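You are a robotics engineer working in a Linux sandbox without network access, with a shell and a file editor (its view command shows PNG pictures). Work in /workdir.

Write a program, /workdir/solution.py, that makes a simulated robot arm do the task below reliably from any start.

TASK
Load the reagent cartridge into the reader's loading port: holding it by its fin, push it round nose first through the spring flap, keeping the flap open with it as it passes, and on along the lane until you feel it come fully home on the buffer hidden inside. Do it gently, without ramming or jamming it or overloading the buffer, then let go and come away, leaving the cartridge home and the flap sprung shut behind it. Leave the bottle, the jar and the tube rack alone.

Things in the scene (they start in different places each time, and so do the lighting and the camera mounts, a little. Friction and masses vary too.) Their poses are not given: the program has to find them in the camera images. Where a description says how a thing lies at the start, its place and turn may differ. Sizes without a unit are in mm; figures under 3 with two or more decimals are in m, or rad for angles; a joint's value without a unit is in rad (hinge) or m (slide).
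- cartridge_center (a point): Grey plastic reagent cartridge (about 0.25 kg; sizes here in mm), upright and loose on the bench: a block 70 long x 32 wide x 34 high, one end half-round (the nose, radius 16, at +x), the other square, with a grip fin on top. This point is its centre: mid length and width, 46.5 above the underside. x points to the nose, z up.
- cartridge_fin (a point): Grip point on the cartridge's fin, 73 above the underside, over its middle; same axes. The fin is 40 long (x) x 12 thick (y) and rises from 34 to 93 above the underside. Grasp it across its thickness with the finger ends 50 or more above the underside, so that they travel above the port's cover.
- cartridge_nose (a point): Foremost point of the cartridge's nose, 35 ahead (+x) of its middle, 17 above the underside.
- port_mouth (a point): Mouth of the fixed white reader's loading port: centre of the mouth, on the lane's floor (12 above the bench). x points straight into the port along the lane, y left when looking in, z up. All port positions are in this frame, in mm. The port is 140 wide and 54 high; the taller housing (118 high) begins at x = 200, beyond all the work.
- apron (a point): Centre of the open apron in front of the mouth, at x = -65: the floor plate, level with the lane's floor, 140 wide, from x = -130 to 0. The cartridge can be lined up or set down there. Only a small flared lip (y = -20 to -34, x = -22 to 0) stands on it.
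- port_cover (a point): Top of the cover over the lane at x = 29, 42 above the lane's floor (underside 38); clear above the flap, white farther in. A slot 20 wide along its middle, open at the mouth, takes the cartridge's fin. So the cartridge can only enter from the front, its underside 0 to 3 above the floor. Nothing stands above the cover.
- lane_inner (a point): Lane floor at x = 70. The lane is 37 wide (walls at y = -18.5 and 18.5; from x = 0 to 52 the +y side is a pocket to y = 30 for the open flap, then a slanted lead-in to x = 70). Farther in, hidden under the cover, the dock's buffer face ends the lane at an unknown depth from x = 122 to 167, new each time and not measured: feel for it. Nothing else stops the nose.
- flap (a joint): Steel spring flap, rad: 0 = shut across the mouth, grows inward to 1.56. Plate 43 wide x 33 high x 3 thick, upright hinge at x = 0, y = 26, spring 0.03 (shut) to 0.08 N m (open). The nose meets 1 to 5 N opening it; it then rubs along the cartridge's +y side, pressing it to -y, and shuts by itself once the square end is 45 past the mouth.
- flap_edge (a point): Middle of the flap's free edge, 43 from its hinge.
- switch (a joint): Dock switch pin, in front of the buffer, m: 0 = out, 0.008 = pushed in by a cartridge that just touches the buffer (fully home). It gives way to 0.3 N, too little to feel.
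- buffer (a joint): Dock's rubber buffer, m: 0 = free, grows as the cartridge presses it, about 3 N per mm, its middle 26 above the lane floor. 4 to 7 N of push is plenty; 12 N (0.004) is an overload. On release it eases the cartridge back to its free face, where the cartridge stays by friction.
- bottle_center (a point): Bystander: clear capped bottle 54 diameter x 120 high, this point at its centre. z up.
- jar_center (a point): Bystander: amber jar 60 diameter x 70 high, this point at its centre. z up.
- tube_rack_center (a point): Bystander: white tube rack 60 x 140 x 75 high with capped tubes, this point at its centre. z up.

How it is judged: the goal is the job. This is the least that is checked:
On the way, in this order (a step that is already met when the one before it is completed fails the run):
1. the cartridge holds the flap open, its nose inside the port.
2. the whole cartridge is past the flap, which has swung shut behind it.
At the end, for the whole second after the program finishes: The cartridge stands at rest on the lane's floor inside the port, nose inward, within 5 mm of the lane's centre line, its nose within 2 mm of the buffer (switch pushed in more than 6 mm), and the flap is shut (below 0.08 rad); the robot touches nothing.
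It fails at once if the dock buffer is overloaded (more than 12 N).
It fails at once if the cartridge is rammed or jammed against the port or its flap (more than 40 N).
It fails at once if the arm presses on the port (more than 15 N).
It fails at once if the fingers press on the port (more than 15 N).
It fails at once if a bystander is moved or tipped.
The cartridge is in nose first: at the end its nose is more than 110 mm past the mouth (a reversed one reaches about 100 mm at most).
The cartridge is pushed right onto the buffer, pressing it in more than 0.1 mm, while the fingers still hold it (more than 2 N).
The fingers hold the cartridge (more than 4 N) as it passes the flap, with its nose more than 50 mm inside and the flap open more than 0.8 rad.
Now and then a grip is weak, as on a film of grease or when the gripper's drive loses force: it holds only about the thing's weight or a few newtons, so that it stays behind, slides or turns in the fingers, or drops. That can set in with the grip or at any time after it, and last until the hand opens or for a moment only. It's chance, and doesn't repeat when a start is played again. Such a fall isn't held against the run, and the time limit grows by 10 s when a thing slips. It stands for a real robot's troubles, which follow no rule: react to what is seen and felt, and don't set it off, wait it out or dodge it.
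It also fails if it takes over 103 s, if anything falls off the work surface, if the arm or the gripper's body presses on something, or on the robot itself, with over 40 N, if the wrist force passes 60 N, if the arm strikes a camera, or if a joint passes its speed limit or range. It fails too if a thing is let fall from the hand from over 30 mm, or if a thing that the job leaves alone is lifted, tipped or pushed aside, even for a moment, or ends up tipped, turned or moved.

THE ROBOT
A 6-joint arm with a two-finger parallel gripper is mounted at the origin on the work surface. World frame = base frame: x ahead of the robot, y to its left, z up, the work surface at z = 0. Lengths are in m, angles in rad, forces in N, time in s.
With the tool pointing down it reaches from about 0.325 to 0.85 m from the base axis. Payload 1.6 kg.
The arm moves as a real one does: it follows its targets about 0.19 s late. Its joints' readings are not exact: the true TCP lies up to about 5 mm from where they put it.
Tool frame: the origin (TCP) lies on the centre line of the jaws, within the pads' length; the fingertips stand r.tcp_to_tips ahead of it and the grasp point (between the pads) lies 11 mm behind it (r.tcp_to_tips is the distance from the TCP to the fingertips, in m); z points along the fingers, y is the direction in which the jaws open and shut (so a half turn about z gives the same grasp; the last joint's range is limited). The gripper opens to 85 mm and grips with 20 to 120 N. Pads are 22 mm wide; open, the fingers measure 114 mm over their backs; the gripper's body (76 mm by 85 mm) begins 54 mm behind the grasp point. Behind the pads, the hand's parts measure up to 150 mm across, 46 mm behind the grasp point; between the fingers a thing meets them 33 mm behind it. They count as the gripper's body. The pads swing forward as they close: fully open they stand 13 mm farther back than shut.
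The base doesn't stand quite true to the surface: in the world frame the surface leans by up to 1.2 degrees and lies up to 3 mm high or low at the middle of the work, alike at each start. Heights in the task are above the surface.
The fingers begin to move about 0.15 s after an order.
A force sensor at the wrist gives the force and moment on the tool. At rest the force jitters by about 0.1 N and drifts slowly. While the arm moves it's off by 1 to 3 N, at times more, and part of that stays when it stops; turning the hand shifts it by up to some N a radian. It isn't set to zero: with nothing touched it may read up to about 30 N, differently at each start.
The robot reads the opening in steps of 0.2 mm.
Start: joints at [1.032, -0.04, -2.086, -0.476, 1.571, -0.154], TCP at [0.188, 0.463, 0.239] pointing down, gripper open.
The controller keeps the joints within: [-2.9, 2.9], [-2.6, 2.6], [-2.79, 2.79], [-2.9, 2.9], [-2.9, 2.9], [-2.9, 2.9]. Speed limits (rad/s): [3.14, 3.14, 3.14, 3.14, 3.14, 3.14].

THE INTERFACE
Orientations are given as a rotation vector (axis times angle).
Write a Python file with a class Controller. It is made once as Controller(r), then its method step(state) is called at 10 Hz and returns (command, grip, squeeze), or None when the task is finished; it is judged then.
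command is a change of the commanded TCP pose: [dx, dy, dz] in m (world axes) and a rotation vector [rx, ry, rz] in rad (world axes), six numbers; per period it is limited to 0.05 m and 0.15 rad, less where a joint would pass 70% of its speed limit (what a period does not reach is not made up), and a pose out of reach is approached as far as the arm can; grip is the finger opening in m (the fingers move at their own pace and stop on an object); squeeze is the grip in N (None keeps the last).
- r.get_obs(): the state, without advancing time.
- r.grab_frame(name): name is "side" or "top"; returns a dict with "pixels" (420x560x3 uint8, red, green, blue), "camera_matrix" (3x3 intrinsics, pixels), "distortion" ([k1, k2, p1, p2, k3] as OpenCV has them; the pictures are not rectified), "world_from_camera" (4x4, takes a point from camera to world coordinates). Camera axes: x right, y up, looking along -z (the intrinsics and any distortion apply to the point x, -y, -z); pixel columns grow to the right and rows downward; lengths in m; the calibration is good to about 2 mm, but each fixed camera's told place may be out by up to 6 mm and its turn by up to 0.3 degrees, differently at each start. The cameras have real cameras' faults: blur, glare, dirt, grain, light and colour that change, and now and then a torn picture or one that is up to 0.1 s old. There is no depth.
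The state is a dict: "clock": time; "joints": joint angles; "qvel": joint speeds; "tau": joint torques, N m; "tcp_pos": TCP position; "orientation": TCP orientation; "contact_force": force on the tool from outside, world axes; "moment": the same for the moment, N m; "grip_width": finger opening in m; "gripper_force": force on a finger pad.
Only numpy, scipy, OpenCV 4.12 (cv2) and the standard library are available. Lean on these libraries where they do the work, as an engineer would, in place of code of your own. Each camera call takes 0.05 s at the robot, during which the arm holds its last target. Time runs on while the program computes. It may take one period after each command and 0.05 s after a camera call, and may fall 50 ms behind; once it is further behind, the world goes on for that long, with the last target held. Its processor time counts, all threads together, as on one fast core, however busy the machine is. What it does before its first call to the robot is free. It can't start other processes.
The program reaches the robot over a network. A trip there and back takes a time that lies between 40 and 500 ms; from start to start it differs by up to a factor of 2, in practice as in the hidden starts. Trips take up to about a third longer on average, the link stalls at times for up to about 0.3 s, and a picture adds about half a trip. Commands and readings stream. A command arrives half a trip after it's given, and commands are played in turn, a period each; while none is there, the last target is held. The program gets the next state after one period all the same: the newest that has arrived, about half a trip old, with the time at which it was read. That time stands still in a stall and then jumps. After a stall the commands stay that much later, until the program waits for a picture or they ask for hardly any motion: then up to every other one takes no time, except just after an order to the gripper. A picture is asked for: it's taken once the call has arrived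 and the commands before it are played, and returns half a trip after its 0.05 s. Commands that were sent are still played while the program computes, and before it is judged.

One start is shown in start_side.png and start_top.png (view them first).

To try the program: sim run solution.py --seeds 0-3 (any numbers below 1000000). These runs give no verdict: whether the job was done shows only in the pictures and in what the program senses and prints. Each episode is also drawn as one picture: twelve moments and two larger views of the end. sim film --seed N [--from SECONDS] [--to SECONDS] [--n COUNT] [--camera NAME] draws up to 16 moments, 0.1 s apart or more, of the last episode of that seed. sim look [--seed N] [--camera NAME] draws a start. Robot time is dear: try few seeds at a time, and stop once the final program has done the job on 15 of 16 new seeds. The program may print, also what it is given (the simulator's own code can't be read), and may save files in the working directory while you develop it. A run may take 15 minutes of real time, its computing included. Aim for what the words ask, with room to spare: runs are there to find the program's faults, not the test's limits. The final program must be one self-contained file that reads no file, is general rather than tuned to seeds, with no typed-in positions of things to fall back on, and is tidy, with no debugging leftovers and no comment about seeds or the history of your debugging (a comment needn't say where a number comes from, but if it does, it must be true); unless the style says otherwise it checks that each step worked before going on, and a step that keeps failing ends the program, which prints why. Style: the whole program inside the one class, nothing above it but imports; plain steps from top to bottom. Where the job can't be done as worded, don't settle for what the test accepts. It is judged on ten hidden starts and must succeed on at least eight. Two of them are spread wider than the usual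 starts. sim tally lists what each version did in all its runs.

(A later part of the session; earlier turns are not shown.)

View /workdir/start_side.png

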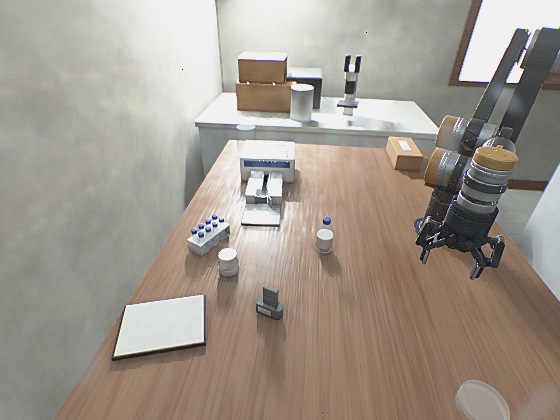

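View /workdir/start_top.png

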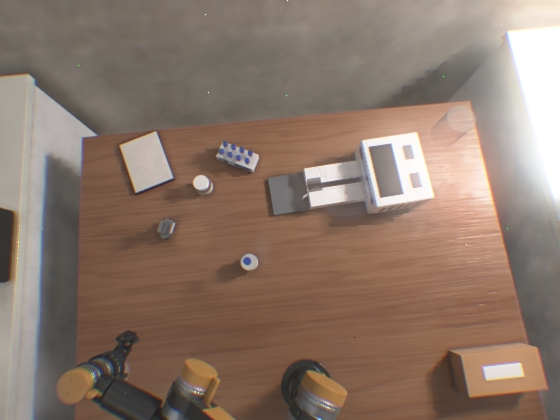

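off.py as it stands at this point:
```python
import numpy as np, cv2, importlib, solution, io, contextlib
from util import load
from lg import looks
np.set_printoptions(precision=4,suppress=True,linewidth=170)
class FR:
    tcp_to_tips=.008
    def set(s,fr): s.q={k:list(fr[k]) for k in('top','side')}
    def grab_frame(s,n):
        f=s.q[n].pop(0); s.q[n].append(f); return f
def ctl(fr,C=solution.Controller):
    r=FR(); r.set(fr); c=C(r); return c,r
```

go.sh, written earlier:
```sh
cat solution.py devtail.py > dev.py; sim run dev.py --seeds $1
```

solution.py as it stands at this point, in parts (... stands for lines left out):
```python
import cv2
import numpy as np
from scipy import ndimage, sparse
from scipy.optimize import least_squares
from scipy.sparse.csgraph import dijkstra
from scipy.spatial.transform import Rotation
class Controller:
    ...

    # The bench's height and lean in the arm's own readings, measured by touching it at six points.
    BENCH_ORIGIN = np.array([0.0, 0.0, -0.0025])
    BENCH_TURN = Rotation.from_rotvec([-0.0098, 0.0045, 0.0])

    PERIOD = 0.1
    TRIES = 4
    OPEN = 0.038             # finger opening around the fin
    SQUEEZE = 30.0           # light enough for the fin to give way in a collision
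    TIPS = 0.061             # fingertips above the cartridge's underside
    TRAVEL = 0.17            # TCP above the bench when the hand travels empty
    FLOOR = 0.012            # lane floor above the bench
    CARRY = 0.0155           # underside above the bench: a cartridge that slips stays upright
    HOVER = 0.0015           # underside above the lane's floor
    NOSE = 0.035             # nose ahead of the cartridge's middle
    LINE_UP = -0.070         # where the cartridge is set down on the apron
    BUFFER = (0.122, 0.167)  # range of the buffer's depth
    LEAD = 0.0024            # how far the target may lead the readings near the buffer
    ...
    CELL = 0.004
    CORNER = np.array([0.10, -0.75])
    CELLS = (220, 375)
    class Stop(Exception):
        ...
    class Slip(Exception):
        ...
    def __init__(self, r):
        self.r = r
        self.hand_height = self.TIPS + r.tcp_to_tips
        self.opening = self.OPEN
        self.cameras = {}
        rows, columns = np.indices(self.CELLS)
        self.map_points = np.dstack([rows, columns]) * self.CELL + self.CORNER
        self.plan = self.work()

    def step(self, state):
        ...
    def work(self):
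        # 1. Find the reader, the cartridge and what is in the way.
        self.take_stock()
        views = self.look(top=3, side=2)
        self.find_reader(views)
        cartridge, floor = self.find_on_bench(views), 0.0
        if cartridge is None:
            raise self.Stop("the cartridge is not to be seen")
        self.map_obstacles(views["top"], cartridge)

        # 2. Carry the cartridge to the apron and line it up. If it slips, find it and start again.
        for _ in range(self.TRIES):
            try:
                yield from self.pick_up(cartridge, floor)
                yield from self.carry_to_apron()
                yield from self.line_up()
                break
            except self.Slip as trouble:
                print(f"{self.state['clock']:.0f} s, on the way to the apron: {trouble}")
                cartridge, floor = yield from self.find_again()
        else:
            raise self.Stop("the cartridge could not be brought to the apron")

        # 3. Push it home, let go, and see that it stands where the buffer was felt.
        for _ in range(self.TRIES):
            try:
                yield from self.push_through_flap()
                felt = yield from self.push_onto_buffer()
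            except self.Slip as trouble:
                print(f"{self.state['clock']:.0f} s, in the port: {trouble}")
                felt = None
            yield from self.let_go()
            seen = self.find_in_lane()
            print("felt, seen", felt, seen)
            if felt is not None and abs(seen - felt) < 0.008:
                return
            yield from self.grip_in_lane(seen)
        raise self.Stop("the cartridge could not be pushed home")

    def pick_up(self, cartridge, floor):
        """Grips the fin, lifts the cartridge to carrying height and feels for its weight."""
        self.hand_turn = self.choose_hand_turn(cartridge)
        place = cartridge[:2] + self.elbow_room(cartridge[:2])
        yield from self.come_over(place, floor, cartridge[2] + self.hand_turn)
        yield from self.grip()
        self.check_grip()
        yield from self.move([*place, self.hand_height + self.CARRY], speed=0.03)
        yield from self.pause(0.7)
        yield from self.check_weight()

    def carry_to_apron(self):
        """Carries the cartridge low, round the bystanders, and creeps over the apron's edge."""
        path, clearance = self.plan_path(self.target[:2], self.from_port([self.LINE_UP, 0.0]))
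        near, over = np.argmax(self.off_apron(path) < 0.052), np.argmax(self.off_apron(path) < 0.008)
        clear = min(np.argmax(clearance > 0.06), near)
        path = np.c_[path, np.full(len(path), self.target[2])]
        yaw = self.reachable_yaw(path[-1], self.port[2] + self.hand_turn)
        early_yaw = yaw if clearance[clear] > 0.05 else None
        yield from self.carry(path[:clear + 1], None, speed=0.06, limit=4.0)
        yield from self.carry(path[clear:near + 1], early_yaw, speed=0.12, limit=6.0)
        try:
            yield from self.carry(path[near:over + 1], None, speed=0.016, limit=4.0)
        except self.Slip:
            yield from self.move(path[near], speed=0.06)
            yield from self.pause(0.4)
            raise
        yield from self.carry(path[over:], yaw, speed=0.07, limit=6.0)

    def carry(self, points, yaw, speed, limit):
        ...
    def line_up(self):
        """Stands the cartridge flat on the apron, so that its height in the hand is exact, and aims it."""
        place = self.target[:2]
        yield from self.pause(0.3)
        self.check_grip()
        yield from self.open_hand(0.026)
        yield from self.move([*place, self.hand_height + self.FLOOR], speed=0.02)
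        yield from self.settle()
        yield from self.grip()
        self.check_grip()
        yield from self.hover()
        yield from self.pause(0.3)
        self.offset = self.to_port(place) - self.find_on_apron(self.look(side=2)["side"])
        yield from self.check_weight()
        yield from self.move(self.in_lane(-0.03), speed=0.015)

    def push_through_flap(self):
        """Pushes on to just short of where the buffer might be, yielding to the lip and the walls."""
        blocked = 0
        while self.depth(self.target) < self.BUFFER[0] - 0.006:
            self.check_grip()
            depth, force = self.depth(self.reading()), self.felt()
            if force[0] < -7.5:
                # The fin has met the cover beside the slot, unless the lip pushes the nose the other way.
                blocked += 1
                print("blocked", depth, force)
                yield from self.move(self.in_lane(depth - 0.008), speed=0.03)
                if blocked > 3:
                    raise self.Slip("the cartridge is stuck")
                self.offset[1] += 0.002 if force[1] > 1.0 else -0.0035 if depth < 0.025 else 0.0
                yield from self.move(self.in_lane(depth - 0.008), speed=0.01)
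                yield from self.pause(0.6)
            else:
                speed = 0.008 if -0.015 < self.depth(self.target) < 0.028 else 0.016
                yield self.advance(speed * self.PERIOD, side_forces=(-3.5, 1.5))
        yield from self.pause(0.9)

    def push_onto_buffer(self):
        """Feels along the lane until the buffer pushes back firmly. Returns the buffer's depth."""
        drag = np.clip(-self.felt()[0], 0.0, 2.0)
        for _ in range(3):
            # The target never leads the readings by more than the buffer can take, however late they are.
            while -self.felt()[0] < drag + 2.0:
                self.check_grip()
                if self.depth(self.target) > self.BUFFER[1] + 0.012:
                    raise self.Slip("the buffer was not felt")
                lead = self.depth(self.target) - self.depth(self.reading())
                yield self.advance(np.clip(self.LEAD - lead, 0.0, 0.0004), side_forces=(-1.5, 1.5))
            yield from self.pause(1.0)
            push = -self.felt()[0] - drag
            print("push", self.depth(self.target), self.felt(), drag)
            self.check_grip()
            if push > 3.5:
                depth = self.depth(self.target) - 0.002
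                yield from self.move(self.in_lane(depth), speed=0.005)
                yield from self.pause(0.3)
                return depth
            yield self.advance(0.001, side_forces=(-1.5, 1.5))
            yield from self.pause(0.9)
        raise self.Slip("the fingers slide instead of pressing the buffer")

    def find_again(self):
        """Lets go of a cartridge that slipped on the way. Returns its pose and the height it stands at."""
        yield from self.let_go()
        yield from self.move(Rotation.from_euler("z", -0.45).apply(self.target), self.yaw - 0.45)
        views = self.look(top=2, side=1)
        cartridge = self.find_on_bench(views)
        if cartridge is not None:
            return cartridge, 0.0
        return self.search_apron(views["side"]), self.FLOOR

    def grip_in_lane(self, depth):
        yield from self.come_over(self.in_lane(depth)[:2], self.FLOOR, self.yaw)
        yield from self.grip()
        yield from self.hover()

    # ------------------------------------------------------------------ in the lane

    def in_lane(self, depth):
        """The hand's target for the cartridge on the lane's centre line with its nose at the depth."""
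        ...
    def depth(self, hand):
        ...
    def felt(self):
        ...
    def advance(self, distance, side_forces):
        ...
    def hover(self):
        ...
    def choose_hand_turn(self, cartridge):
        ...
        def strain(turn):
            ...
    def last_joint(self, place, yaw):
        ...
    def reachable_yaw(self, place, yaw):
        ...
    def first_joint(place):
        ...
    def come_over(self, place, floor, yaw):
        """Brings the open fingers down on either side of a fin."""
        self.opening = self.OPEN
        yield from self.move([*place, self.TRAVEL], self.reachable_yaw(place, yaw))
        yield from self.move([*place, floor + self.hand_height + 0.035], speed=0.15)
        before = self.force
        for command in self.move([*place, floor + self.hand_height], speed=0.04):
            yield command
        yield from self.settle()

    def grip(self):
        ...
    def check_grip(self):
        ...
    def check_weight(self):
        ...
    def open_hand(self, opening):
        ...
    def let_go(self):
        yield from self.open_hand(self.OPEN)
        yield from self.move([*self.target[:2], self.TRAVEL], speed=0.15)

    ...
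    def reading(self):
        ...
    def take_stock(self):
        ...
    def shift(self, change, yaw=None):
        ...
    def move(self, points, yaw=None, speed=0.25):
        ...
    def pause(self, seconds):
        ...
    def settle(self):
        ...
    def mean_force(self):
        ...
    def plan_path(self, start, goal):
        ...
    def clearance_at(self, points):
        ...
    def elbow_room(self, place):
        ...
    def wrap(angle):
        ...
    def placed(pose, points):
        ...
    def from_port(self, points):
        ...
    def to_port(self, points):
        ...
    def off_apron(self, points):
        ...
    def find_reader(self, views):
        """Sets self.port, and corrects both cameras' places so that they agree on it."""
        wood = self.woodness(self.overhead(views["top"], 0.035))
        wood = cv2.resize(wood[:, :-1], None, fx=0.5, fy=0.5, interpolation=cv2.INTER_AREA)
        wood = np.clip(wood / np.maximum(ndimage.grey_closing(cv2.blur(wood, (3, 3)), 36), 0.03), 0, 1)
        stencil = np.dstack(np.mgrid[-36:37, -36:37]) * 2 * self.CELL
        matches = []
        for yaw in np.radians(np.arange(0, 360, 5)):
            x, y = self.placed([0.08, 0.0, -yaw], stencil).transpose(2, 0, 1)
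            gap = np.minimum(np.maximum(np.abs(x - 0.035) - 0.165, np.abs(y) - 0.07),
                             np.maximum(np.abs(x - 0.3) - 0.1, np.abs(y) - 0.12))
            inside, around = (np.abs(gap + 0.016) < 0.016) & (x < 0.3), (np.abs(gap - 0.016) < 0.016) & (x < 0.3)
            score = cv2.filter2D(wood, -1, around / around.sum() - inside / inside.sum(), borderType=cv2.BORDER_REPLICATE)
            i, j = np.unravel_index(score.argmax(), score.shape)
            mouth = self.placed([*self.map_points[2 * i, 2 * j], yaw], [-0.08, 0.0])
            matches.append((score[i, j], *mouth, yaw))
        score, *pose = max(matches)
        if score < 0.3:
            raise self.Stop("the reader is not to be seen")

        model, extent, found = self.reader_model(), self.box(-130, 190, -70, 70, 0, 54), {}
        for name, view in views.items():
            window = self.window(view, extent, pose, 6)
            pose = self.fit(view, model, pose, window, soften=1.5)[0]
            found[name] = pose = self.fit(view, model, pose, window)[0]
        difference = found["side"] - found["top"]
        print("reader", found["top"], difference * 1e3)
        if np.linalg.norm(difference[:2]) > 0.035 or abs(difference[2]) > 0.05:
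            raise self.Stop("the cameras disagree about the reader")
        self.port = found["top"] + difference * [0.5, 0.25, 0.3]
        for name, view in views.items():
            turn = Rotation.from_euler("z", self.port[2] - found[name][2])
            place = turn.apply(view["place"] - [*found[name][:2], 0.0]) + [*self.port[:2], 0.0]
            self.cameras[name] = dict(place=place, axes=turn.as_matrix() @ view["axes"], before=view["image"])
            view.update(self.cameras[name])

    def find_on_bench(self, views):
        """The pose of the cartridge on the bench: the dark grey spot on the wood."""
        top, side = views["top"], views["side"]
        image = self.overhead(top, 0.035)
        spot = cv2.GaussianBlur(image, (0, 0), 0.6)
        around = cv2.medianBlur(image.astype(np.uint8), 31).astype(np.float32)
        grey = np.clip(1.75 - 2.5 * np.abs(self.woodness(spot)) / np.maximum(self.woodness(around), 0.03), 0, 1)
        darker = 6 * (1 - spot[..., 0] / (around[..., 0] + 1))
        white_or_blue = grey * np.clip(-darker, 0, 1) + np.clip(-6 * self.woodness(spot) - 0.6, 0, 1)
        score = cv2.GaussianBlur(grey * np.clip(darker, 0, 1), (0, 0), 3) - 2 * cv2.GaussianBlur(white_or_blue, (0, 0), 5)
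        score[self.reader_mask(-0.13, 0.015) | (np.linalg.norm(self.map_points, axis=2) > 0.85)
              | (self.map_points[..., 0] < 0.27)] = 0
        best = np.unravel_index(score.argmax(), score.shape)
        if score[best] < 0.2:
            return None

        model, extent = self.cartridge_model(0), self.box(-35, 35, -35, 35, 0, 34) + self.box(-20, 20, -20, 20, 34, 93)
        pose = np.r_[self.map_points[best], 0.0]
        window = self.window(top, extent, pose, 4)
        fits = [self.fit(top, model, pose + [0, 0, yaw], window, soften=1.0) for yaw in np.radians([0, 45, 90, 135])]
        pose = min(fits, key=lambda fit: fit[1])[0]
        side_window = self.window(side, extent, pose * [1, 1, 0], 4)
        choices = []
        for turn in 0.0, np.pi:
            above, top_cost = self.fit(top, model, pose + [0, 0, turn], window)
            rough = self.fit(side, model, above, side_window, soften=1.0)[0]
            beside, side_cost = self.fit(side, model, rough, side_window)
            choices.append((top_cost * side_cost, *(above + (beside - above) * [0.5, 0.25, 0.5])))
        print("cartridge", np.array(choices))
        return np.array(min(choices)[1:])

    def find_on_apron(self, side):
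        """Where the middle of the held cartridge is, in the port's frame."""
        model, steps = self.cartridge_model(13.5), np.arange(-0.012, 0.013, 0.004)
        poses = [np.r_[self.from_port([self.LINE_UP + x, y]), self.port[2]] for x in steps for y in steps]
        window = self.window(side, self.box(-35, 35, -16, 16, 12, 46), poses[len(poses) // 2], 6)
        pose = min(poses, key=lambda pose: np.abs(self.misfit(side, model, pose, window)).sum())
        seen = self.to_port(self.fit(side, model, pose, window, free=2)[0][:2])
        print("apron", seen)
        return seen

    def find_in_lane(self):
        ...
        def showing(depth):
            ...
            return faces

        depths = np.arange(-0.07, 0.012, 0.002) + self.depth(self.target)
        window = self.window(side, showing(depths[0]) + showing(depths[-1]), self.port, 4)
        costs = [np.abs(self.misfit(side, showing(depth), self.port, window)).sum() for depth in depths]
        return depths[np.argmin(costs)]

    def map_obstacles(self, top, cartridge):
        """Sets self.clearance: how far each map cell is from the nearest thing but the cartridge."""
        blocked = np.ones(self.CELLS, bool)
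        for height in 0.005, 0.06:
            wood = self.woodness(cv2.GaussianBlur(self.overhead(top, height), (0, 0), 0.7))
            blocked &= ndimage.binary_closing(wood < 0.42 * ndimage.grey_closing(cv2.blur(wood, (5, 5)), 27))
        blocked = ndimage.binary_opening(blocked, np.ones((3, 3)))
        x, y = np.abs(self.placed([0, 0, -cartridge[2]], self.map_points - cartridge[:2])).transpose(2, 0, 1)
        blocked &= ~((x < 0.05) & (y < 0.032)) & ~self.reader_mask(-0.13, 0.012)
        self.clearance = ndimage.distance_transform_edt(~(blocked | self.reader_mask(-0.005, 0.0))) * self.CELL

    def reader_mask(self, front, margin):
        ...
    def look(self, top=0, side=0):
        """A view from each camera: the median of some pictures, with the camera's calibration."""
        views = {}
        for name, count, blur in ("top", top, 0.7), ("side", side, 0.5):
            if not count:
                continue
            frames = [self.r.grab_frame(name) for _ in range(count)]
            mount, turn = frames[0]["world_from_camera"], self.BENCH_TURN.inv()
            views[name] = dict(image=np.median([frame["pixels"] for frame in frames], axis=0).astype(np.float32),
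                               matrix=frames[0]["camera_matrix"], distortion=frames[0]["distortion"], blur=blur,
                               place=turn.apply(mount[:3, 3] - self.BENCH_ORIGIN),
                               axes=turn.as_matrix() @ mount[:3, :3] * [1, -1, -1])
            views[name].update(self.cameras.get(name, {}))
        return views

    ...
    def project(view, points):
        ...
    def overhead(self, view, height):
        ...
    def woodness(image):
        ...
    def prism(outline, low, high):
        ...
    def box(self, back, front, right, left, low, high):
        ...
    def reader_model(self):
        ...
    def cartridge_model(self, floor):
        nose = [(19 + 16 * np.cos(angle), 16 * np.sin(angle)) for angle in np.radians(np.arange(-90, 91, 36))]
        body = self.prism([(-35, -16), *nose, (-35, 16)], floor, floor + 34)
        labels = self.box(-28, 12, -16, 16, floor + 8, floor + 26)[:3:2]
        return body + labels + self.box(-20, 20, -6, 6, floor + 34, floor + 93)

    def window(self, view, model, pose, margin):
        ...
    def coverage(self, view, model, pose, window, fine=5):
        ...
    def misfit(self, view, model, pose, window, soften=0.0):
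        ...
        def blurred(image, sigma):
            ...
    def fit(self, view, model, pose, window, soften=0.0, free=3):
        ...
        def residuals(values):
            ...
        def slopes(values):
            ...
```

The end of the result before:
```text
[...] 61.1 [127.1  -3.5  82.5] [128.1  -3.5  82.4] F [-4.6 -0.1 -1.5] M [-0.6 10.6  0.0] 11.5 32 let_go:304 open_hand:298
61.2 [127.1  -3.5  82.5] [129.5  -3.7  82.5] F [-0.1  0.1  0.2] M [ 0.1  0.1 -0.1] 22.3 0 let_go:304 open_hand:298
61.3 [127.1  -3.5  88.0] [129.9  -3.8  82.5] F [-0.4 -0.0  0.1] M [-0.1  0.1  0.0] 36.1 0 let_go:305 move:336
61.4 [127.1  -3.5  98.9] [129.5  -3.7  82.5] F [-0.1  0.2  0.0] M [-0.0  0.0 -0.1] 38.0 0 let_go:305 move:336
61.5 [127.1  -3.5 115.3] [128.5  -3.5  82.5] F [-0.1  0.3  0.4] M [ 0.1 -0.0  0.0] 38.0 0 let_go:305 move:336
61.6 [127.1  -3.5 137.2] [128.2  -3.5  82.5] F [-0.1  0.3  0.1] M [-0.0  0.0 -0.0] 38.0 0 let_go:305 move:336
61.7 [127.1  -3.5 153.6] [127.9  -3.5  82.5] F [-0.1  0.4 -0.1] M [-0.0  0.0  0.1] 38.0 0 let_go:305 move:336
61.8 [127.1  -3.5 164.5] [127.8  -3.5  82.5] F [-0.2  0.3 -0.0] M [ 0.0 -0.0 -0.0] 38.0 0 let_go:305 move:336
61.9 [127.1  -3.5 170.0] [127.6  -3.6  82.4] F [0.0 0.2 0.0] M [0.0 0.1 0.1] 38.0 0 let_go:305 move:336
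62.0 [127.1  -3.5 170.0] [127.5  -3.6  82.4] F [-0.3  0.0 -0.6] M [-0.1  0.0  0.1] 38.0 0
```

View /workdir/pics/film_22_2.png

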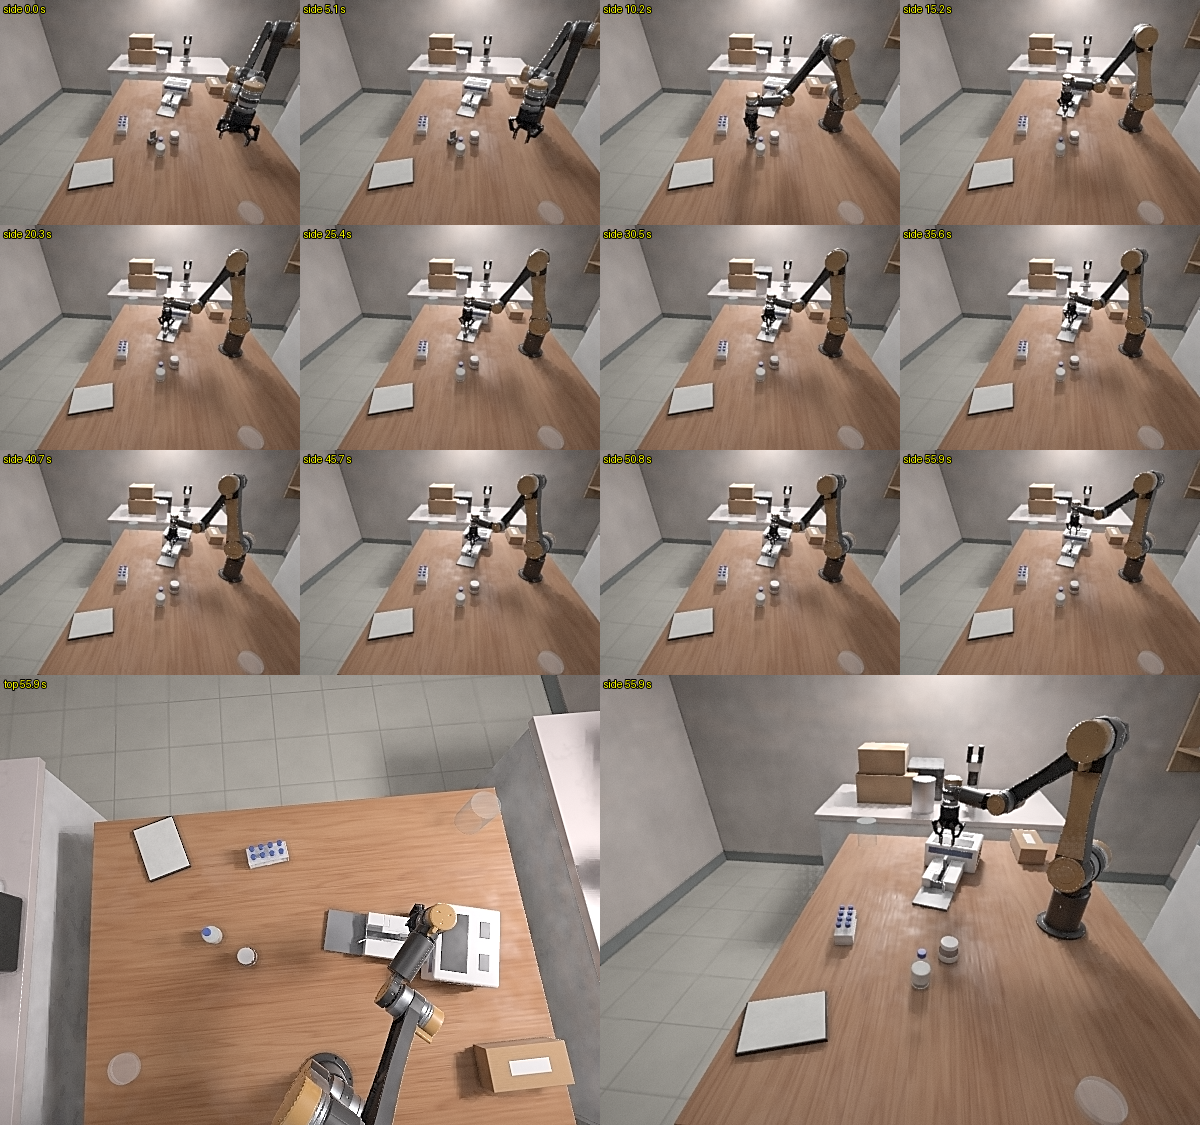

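```bash
cd /workdir; cat > t5.py <<'E'
from off import *
rows=[]
for i,c in ((11,'side'),(11,'top'),(10,'side'),(8,'top')):
    fr=load(i)[c]; rows.append(np.hstack([f['pixels'] for f in fr]))
cv2.imwrite('v.png',np.vstack(rows)[...,::-1])
E
python3 t5.py
```

View /workdir/v.png

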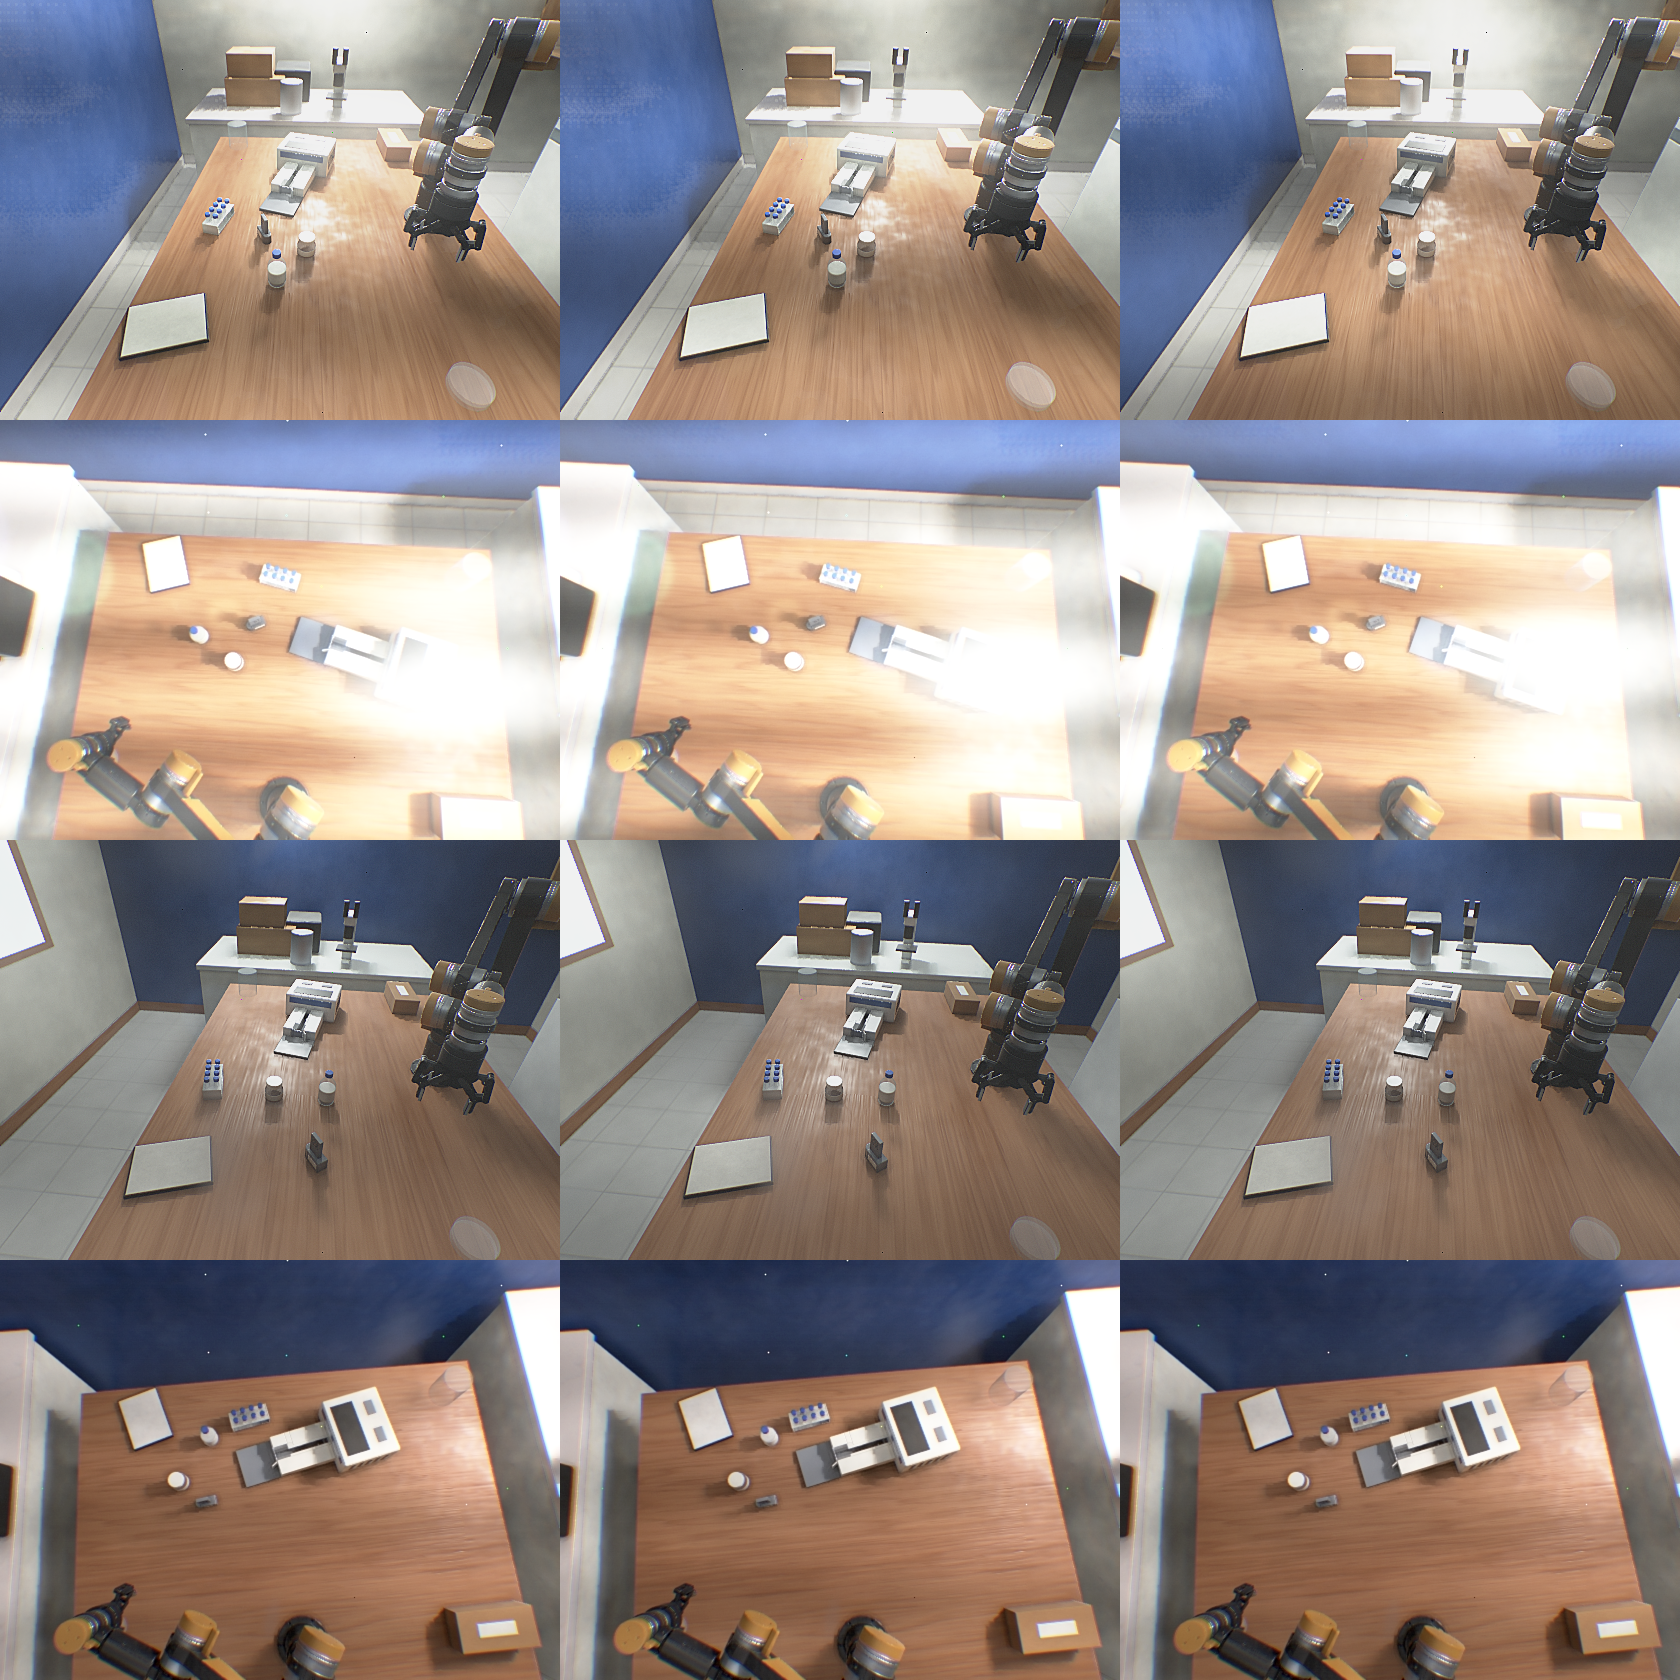

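```bash
cd /workdir; cat > t6.py <<'E'
from off import *; import pickle,os,sys
from multiprocessing import Pool
TR=[5.51,5.38,4.17,5.547,5.61,3.91,1.246,1.26,1.685,4.83,5.25,2.06,2.975,5.44]
if not os.path.exists('cache.pkl'):
    D=[]
    for i in range(14):
        c,r=ctl(load(i))
        with contextlib.redirect_stdout(io.StringIO()):
            v=c.look(3,3); c.find_reader(v); p=c.find_on_bench(v)
        D.append((v,p))
    pickle.dump(D,open('cache.pkl','wb'))
D=pickle.load(open('cache.pkl','rb'))
class C(solution.Controller):
    P={}
    def cartridge_model(self, floor):
        l=self.P['lab']
        nose = [(19 + 16 * np.cos(angle), 16 * np.sin(angle)) for angle in np.radians(np.arange(-90, 91, self.P['seg']))]
        body = self.prism([(-35, -16), *nose, (-35, 16)], floor, floor + 34)
        labels = self.box(l[0], l[1], -16, 16, floor + l[2], floor + l[3])[:3:2]
        return body + labels + self.box(-20, 20, -6, 6, floor + 34, floor + 93)
    def misfit(self, view, model, pose, window, soften=0.0):
        P=self.P
        def blurred(image, sigma):
            return cv2.GaussianBlur(image, (0, 0), max(sigma, 0.1)).reshape(image.shape)
        soften=max(soften,P['soft'])
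        image = blurred(view["image"][window], soften) @ np.float32([[0.3, P['cw']], [0.6, 0.0], [0.1, -P['cw']]])
        cover = blurred(self.coverage(view, model, pose, window), np.hypot(view["blur"], soften))
        clear = cover[..., :1] ** 6 + 1e-6
        background = blurred(image * clear, P['bg'] + soften) / blurred(clear, P['bg'] + soften)
        rest = (image - cover[..., :1] * background).reshape(-1, 2)
        shares = cover[..., 1:].reshape(len(rest), -1)
        mean=rest.sum(axis=0) / (shares.sum() + 1e-6)
        colours = np.column_stack([np.linalg.solve(shares.T @ shares + k * np.eye(shares.shape[1]), shares.T @ rest[:,i] + k * mean[i]) for i,k in enumerate((P['rl'],P['rc']))])
        error = (rest - shares @ colours).reshape(image.shape)
        return (error - P['hp'] * blurred(error, 2.5 + soften)).ravel()
base=dict(lab=(-28,12,8,26),seg=36,soft=0,cw=.7,bg=2,rl=.2,rc=.2,hp=.8,bt=.7,bs=.5)
def ev(ch):
    cv2.setNumThreads(1)
    c=C(FR()); c.P={**base,**ch}; M=c.cartridge_model(0); out=[];tot=[]
    for (v,p),t in zip(D,TR):
        v['top']['blur']=c.P['bt']; v['side']['blur']=c.P['bs']
        p=p.copy(); 
        if np.cos(p[2]-t)<0: p[2]+=np.pi
        row=[];tt=[]
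        for n in('top','side'):
            w=c.window(v[n],M,p,3); a=[c.fit(v[n],M,c.fit(v[n],M,p+[0,0,k],w,1.)[0],w) for k in(0,np.pi)]
            row.append(np.log(a[1][1]/a[0][1])); tt.append(np.log(a[0][1]))
        out.append(row); tot.append(tt)
    o=np.array(out); return '%s top %.2f/%.2f side %.2f/%.2f sum min %.2f cost %s'%(ch,o[:,0].mean(),o[:,0].min(),o[:,1].mean(),o[:,1].min(),o.sum(1).min(),np.mean(tot,0)),o
if __name__=='__main__':
    for s,o in Pool(4).map(ev,eval(sys.argv[1])): print(s)
    print(o.T)
E
export OMP_NUM_THREADS=1 OPENBLAS_NUM_THREADS=1; python3 t6.py "[{},dict(rc=20),dict(rc=20,cw=1.4),dict(rl=1),dict(rl=.05),dict(soft=.6),dict(bg=1.3),dict(hp=0),dict(bt=.5,bs=.3),dict(bt=.9,bs=.65),dict(seg=60),dict(lab=(-30,14,8,26)),dict(lab=(-26,10,8,26)),dict(lab=(-30,10,8,26)),dict(lab=(-28,12,10,24)),dict(lab=(-28,12,6,28)),dict(lab=(-28,12,6,24)),dict(rc=20,cw=1.4,soft=.6)]"
```

```text
{} top 0.20/-0.05 side 0.20/0.02 sum min 0.16 cost [ 9.7353 10.9506]
{'rc': 20} top 0.20/-0.01 side 0.20/0.03 sum min 0.15 cost [ 9.7709 10.9639]
{'rc': 20, 'cw': 1.4} top 0.20/0.05 side 0.21/0.06 sum min 0.21 cost [10.1177 11.2588]
{'rl': 1} top 0.17/-0.02 side 0.20/0.02 sum min 0.14 cost [ 9.7738 10.9548]
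{'rl': 0.05} top 0.19/-0.05 side 0.21/0.02 sum min 0.10 cost [ 9.7318 10.9499]
{'soft': 0.6} top 0.19/-0.09 side 0.23/-0.01 sum min 0.04 cost [ 9.5592 10.521 ]
{'bg': 1.3} top 0.21/-0.05 side 0.20/0.01 sum min 0.09 cost [ 9.5439 10.8503]
{'hp': 0} top 0.18/-0.06 side 0.20/-0.02 sum min 0.09 cost [ 9.9543 11.0627]
{'bt': 0.5, 'bs': 0.3} top 0.19/-0.05 side 0.23/0.05 sum min 0.13 cost [ 9.7856 10.889 ]
{'bt': 0.9, 'bs': 0.65} top 0.17/-0.05 side 0.16/0.00 sum min 0.10 cost [ 9.7463 11.0311]
{'seg': 60} top 0.21/-0.06 side 0.20/0.02 sum min 0.10 cost [ 9.7451 10.963 ]
{'lab': (-30, 14, 8, 26)} top 0.19/-0.04 side 0.19/0.02 sum min 0.14 cost [ 9.7339 10.9506]
{'lab': (-26, 10, 8, 26)} top 0.19/-0.04 side 0.20/0.02 sum min 0.10 cost [ 9.7427 10.956 ]
{'lab': (-30, 10, 8, 26)} top 0.21/-0.05 side 0.21/0.06 sum min 0.09 cost [ 9.7224 10.9402]
{'lab': (-28, 12, 10, 24)} top 0.20/-0.04 side 0.19/0.02 sum min 0.16 cost [ 9.7343 10.9609]
{'lab': (-28, 12, 6, 28)} top 0.19/-0.03 side 0.19/0.01 sum min 0.11 cost [ 9.7429 10.9609]
{'lab': (-28, 12, 6, 24)} top 0.17/-0.04 side 0.19/0.03 sum min 0.12 cost [ 9.7638 10.9653]
{'rc': 20, 'cw': 1.4, 'soft': 0.6} top 0.21/0.04 side 0.23/0.01 sum min 0.21 cost [ 9.9546 10.8477]
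[[0.3681 0.1322 0.2447 0.0749 0.2191 0.2211 0.0428 0.152  0.2494 0.1001 0.2434 0.3922 0.264  0.2902]
 [0.5763 0.2123 0.3075 0.2993 0.1431 0.2315 0.1725 0.1157 0.2457 0.1076 0.3921 0.2153 0.0101 0.202 ]]
```

```bash
cd /workdir; sed -i 's/^base=.*/base=dict(lab=(-30,11,8,26),seg=36,soft=0,cw=1.4,bg=2,rl=.3,rc=20,hp=.8,bt=.7,bs=.35)/' t6.py; export OMP_NUM_THREADS=1 OPENBLAS_NUM_THREADS=1; python3 t6.py "[dict(cw=2),dict(cw=3),dict(rc=3),dict(rc=100),dict(bg=1.3),dict(bg=3),dict(bt=.85),dict(hp=1),dict(seg=60),dict(seg=45),dict(lab=(-32,10,9,27)),{}]"
```

```text
{'cw': 2} top 0.20/0.07 side 0.24/0.09 sum min 0.25 cost [10.3773 11.4234]
{'cw': 3} top 0.19/0.06 side 0.22/0.10 sum min 0.18 cost [10.7426 11.7486]
{'rc': 3} top 0.21/0.04 side 0.24/0.09 sum min 0.25 cost [10.0671 11.1716]
{'rc': 100} top 0.21/0.06 side 0.23/0.09 sum min 0.24 cost [10.1314 11.231 ]
{'bg': 1.3} top 0.23/0.05 side 0.23/0.11 sum min 0.26 cost [ 9.9222 11.08  ]
{'bg': 3} top 0.19/0.05 side 0.24/0.08 sum min 0.24 cost [10.2602 11.2643]
{'bt': 0.85} top 0.21/0.06 side 0.24/0.10 sum min 0.25 cost [10.0643 11.1882]
{'hp': 1} top 0.21/0.06 side 0.24/0.10 sum min 0.28 cost [10.0679 11.1697]
{'seg': 60} top 0.22/0.06 side 0.23/0.09 sum min 0.25 cost [10.11   11.2105]
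{'seg': 45} top 0.22/0.05 side 0.24/0.08 sum min 0.26 cost [10.0997 11.1934]
{'lab': (-32, 10, 9, 27)} top 0.22/0.05 side 0.24/0.10 sum min 0.26 cost [10.0962 11.1831]
{} top 0.21/0.05 side 0.24/0.10 sum min 0.26 cost [10.109  11.1882]
[[0.3958 0.1529 0.1875 0.0756 0.2754 0.1391 0.0505 0.1377 0.1758 0.1015 0.2225 0.3938 0.2828 0.3199]
 [0.508  0.214  0.2727 0.2968 0.144  0.2021 0.2247 0.161  0.2679 0.1563 0.3695 0.2944 0.0978 0.1812]]
```

```bash
cd /workdir; python3 - <<'E'
s=open('solution.py').read()
def rep(a,b):
    global s
    assert s.count(a)==1,(s.count(a),a); s=s.replace(a,b)
def between(a,b,new):
    global s
    i=s.index(a); j=s.index(b,i); s=s[:i]+new+s[j:]
between("    def misfit(","    def fit(",'''    def misfit(self, view, model, pose, window, soften=0.0):
        """The picture minus the model, in brightness and tint. Each face takes the grey that suits it best.

        Behind the model lies the view's "empty" picture if it has one, and else what surrounds the model.
        """
        def blurred(image, sigma):
            return cv2.GaussianBlur(image, (0, 0), max(sigma, 0.1)).reshape(image.shape)

        def channels(picture):
            return blurred(picture[window], soften) @ np.float32([[0.3, 1.4], [0.6, 0.0], [0.1, -1.4]])

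        image, empty = channels(view["image"]), channels(view["empty"]) if "empty" in view else 0.0
        cover = blurred(self.coverage(view, model, pose, window), np.hypot(view["blur"], soften))
        clear = cover[..., :1] ** 6 + 1e-6
        background = empty + blurred((image - empty) * clear, 1.6 + soften) / blurred(clear, 1.6 + soften)
        rest = (image - cover[..., :1] * background).reshape(-1, 2)
        shares = cover[..., 1:].reshape(len(rest), -1)
        means = rest.sum(axis=0) / (shares.sum() + 1e-6)
        colours = [np.linalg.solve(shares.T @ shares + pull * np.eye(shares.shape[1]), shares.T @ channel + pull * mean)
                   for channel, mean, pull in zip(rest.T, means, (0.3, 10.0))]
        error = (rest - shares @ np.transpose(colours)).reshape(image.shape)
        return (error - 0.9 * blurred(error, 2.5 + soften)).ravel()

''')
rep('("top", top, 0.7), ("side", side, 0.5)','("top", top, 0.75), ("side", side, 0.35)')
rep("np.arange(-90, 91, 36)","np.arange(-90, 91, 45)"); rep("self.box(-28, 12,","self.box(-31, 11,")
rep(''', before=view["image"])
            view.update(self.cameras[name])
''',''')
            view.update(self.cameras[name])
        self.empty_port = views["side"]["image"]
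''')
rep('''        score = cv2.GaussianBlur(grey * np.clip(darker, 0, 1), (0, 0), 3) - 2 * cv2.GaussianBlur(white_or_blue, (0, 0), 5)
        score[self.reader_mask(-0.13, 0.015) | (np.linalg.norm(self.map_points, axis=2) > 0.85)
              | (self.map_points[..., 0] < 0.27)] = 0
''','''        bench = ~self.reader_mask(-0.13, 0.008)
        score = (cv2.GaussianBlur(bench * grey * np.clip(darker, 0, 1), (0, 0), 3)
                 - 2 * cv2.GaussianBlur(bench * white_or_blue, (0, 0), 5))
        score *= (self.clearance > 0.025) & (np.linalg.norm(self.map_points, axis=2) < 0.85) & (self.map_points[..., 0] > 0.25)
''')
rep("        if score[best] < 0.2:","        print('spot', score[best])\n        if score[best] < 0.2:")
rep("        self.cameras = {}\n","        self.cameras = {}\n        self.clearance = np.ones(self.CELLS)\n")
rep('''        print("cartridge", np.array(choices))''','''        print("cartridge", min(choices)[1:], np.log(choices[0][0] / choices[1][0]))''')
between("    def find_on_apron(","    def map_obstacles(",'''    def find_on_apron(self, side, guess, reach, floor):
        """The pose of the cartridge on the apron: within reach of the guess, and turned like it."""
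        side = dict(side, empty=self.empty_port)
        model, steps = self.cartridge_model(1000 * floor), np.arange(-reach, reach + 0.001, 0.004)
        poses = [guess + [x, y, 0.0] for x in steps for y in steps]
        window = self.window(side, model[:-5], guess, 3 + reach / 0.004)
        pose = min(poses, key=lambda pose: np.abs(self.misfit(side, model, pose, window)).sum())
        pose, cost = self.fit(side, model, pose, window, free=2)
        print("apron", self.to_port(pose[:2]), np.log(self.fit(side, model, pose + [0, 0, np.pi], window, free=2)[1] / cost))
        return pose

    def find_in_lane(self, side, guess):
        """The depth of the nose of a cartridge on the lane's line, at most a little farther in than the guess."""
        side = dict(side, empty=self.empty_port)

        def showing(depth):
            middle = 1000 * (depth - self.NOSE)
            return self.box(middle - 20, middle + 20, -6, 6, 54, 105)

        depths = np.arange(max(guess - 0.1, -0.06), guess + 0.02, 0.002)
        window = self.window(side, showing(depths[0]) + showing(depths[-1]), self.port, 4)
        costs = [np.abs(self.misfit(side, showing(depth), self.port, window)).sum() for depth in depths]
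        self.costs = depths, np.array(costs)
        return depths[np.argmin(costs)]

''')
rep("            seen = self.find_in_lane()\n","            left_at = self.depth(self.target)\n            seen = self.find_in_lane(self.look(side=2)[\"side\"], left_at)\n")
rep("            yield from self.grip_in_lane(seen)\n","            self.doubt = np.clip(left_at - seen, 0.0, 0.015)\n            yield from self.grip_in_lane(seen)\n")
rep('''        self.offset = self.to_port(place) - self.find_on_apron(self.look(side=2)["side"])
''','''        seen = self.find_on_apron(self.look(side=3)["side"], np.r_[place, self.port[2]], 0.016, self.FLOOR + self.HOVER)
        self.offset = self.to_port(place) - self.to_port(seen[:2])
        self.doubt = 0.0
''')
rep("self.BUFFER[0] - 0.006:","self.BUFFER[0] - 0.006 - self.doubt:")
rep("            if force[0] < -7.5:","            if force[0] < -1.2:\n                self.doubt = np.clip(-0.002 - depth, self.doubt, 0.015)\n            if force[0] < -7.5:")
rep("else 0.016\n","else 0.013\n")
rep('''                depth = self.depth(self.target) - 0.002
                yield from self.move(self.in_lane(depth), speed=0.005)
                yield from self.pause(0.3)
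''','''                depth = self.depth(self.target) - push / 3000
                yield from self.move(self.in_lane(depth + 0.0003), speed=0.005)
                yield from self.pause(0.8)
                yield from self.debug()
''')
between("    def find_again(","    def grip_in_lane(",'''    def find_again(self):
        """Lets go of a cartridge that slipped on the way. Returns its pose and the height it stands at."""
        left_at = np.r_[self.target[:2], self.yaw - self.hand_turn]
        yield from self.let_go()
        yield from self.move(*self.rest)
        views = self.look(top=2, side=2)
        cartridge = self.find_on_bench(views)
        if cartridge is not None:
            return cartridge, 0.0
        if self.off_apron(left_at[:2]) > 0.0:
            raise self.Stop("the cartridge is lost from sight")
        return self.find_on_apron(views["side"], left_at, 0.048, self.FLOOR), self.FLOOR

''')
rep("        views = self.look(top=3, side=2)\n","        self.rest = self.target, self.yaw\n        views = self.look(top=3, side=3)\n")
rep('''        place = cartridge[:2] + self.elbow_room(cartridge[:2])
        yield from self.come_over(place, floor, cartridge[2] + self.hand_turn)
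''','''        place = cartridge[:2] + self.elbow_room(cartridge[:2])
        self.opening = np.interp(self.clearance_at(place[None])[0], [0.05, 0.07], [0.038, self.OPEN])
        yield from self.come_over(place, floor, cartridge[2] + self.hand_turn)
''')
rep('''        self.opening = self.OPEN
        yield from self.move([*place, self.TRAVEL], self.reach''','''        yield from self.move([*place, self.TRAVEL], self.reach''')
rep('''        before = self.force
        for command in self.move([*place, floor + self.hand_height], speed=0.04):
            yield command
''','''        yield from self.move([*place, floor + self.hand_height], speed=0.04)
''')
rep("OPEN = 0.038 ","OPEN = 0.054 ")
rep("        yield from self.open_hand(self.OPEN)\n","        yield from self.open_hand(0.038)\n")
rep("            yield from self.move(path[near], speed=0.06)\n            yield from self.pause(0.4)\n","            if self.state[\"grip_width\"] > 0.009:\n                yield from self.move(path[near], speed=0.06)\n                yield from self.pause(0.4)\n")
open('solution.py','w').write(s)
d=open('devtail.py').read()
i=d.index("    def debug"); j=d.index("    def look")
d=d[:i]+'''    def debug(s):
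        if _os.path.exists('GAPTEST') and not hasattr(s, 'once'):
            s.once = 1
            yield from s.open_hand(0.03); yield from s.pause(1.0)
            yield from s.move(s.target - [0, 0, s.HOVER] - s.placed([0, 0, s.port[2]], [.0003, 0, 0]), speed=.01); yield from s.settle(); yield from s.grip(); yield from s.hover(); yield from s.pause(1.2)
            d0 = s.depth(s.reading())
            while s.felt()[0] > -3 and s.depth(s.target) < d0 + .006:
                yield s.advance(.0001, (-2, 2)); print('%.2f:%.1f' % ((s.depth(s.reading()) - d0) * 1e3, s.felt()[0]), end=' ')
            yield from s.pause(.5)
'''+d[j:]
open('devtail.py','w').write(d)
E
touch GAPTEST; sh go.sh 3-6; rm GAPTEST
```

```text
seed 3: ran (58.73 s, 1.03 s of it while the program computed)
  peaks (forces smoothed over 0.04 s; joint_speed as a share of its limit): {'wrist_N': 5.9, 'joint_speed': 0.27}
  printed:
    runs/r006.pkl
    reader [ 0.5935 -0.1537  4.7942] [-0.9667 -6.4375 -6.8441]
    spot 0.53962773
    cartridge (np.float64(0.4298679022055112), np.float64(0.08138835029257441), np.float64(5.535305291266864)) 0.35310118097708554
    trim [-0.0996 -0.5696 -1.4896]
    weight 2.645292595549127
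    clearance 0.20353125992629395 0.06570763217566503
    trim [-0.1368 -0.0018 -0.0981]
    apron [-0.069   0.0031] 0.03916698406369112
    weight 2.624540575748887
    push 0.13031370492274574 [-5.5169  0.5095 -1.285 ] 0.0
    trim [ 0.1439 -0.004   0.0486]
    0.04:-0.3 0.10:-0.1 0.12:-0.3 0.17:-0.2 0.17:-0.0 0.24:-0.1 0.30:-0.1 0.36:-0.3 0.35:-0.0 0.41:-0.3 0.46:-0.3 0.50:-0.1 0.63:-0.2 0.88:-0.3 1.08:-0.3 1.06:-0.6 1.11:-0.4 1.13:-0.5 1.12:-0.6 1.15:-1.0 1.46:-1.5 1.64:-1.8 1.74:-2.1 1.88:-2.3 1.99:-2.9 2.10:-2.9 2.24:-2.9 2.36:-3.3 felt, seen 0.12847474828886166 0.13127474828886168
    Done: the cartridge is home.
seed 4: ran (67.05 s, 0.95 s of it while the program computed)
  peaks (forces smoothed over 0.04 s; joint_speed as a share of its limit): {'wrist_N': 5.87, 'joint_speed': 0.31}
  printed:
    runs/r005.pkl
    reader [0.4688 0.0081 4.4589] [ 6.1228  3.237  -1.1635]
    spot 0.8431057
    cartridge (np.float64(0.5299638057243491), np.float64(0.21552780091157225), np.float64(-0.6905787666295389)) -0.48409988196785747
    trim [-0.1044 -0.5818 -1.4867]
    weight 2.7587522832771727
    clearance 0.13974264565307995 0.06509078027555223
    trim [ 0.053  -0.0301  0.0211]
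    apron [-0.0707  0.002 ] 0.06420343986815756
    weight 2.9494943942585445
    push 0.14964068071930592 [-5.6303 -0.5813 -1.0014] 0.0
    trim [-0.0584  0.1078 -0.016 ]
    0.00:-0.4 0.03:-0.6 0.05:-0.5 0.07:-0.4 0.07:-0.3 0.08:-0.5 0.09:-0.4 0.07:-0.3 0.08:-0.5 0.09:-0.3 0.10:-0.4 0.10:-0.3 0.14:-0.5 0.14:-0.6 0.15:-0.3 0.26:-0.8 0.63:-1.7 0.88:-2.1 1.04:-2.5 1.22:-3.1 felt, seen 0.1477638999059942 0.1457638999059944
    Done: the cartridge is home.
seed 5: ran (54.97 s, 0.62 s of it while the program computed)
  peaks (forces smoothed over 0.04 s; joint_speed as a share of its limit): {'wrist_N': 5.62, 'joint_speed': 0.18}
  printed:
    runs/r004.pkl
    reader [ 0.5443 -0.1043  4.5961] [ 2.5431 -3.4597  2.459 ]
    spot 0.61024755
    cartridge (np.float64(0.5659134292408128), np.float64(0.22387211705829035), np.float64(4.200980875446751)) 0.3892346109957471
    trim [-0.1011 -0.5783 -1.4912]
    weight 3.299636422427543
    clearance 0.05052633067550423 0.05052633067550423
    trim [0.0349 0.0604 0.0281]
    apron [-0.0674  0.0025] 0.03049878705038814
    weight 3.2764491201399926
    push 0.1257547337878858 [-5.0935  0.1009 -1.6558] 0.05054785802266989
    trim [ 0.0303 -0.0487  0.0568]
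    0.02:-0.2 0.08:-0.4 0.13:-0.4 0.16:-0.2 0.18:0.0 0.21:-0.1 0.21:-0.1 0.22:-0.4 0.24:-0.0 0.25:-0.2 0.47:0.0 0.63:-0.1 0.90:-0.2 1.02:-0.4 1.06:-0.3 1.06:-0.4 1.07:-0.3 1.06:-0.3 1.05:-0.4 1.10:-0.7 1.33:-1.0 1.57:-1.6 1.71:-1.8 1.86:-2.1 1.99:-2.5 2.11:-2.8 2.25:-3.3 felt, seen 0.12407373744381411 0.12077373744381412
    Done: the cartridge is home.
seed 6: ran (97.94 s, 0.65 s of it while the program computed)
  peaks (forces smoothed over 0.04 s; joint_speed as a share of its limit): {'wrist_N': 17.58, 'joint_speed': 0.34}
  printed:
    runs/r007.pkl
    reader [ 0.5222 -0.0629  4.6588] [ 0.4133 -1.6059 -7.727 ]
    spot 0.79518783
    cartridge (np.float64(0.41269584792741115), np.float64(0.16431270212792334), np.float64(1.2893444629767925)) -0.2168795683105973
    trim [-0.0727 -0.6102 -1.473 ]
    weight 2.87268354533739
    clearance 0.15041819186561012 0.0654439726062964
    trim [-0.0368 -0.0198  0.0103]
    apron [-0.0722  0.0017] 0.022606783465507017
    weight 2.6160133464010698
    blocked 0.06191986357908801 [-7.9298 -2.0455 -1.9834]
    blocked 0.06383703502603466 [-7.808  -1.46   -7.1924]
    blocked 0.06679723647926264 [-7.8383 -1.5114 -8.056 ]
    blocked 0.07212230238490339 [-7.6551 -1.6237 -7.8121]
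    45 s, in the port: the cartridge is stuck
    felt, seen None 0.06412230238490346
    trim [ 0.0425  0.0646 -0.0392]
    74 s, in the port: the buffer was not felt
    felt, seen None 0.16532167180581725
    trim [-0.0548 -0.1055 -0.0032]
    push 0.16831373608785408 [-5.5821  0.0091 -1.0852] 0.2037316133095315
    trim [0.1162 0.1279 0.085 ]
    0.08:-0.3 0.15:-0.5 0.21:-0.2 0.21:-0.4 0.25:-0.5 0.27:-0.5 0.28:-0.3 0.33:-0.2 0.33:-0.4 0.36:-0.4 0.41:-0.3 0.60:-0.5 0.86:-0.3 1.10:-0.2 1.22:-0.2 1.38:-0.5 1.53:-0.4 1.59:-0.4 1.69:-0.6 1.73:-0.8 1.71:-0.7 1.70:-0.8 1.72:-0.9 1.69:-0.4 1.69:-0.7 1.84:-0.9 2.08:-1.6 2.21:-2.0 2.38:-2.5 2.52:-2.8 2.62:-3.3 felt, seen 0.16652094592165403 0.16762094592165389
    Done: the cartridge is home.
seed 3 drawn, picture: /workdir/pics/film_26_3.png
seed 4 drawn, picture: /workdir/pics/film_26_4.png
seed 5 drawn, picture: /workdir/pics/film_26_5.png
seed 6 drawn, picture: /workdir/pics/film_26_6.png
4 run
```

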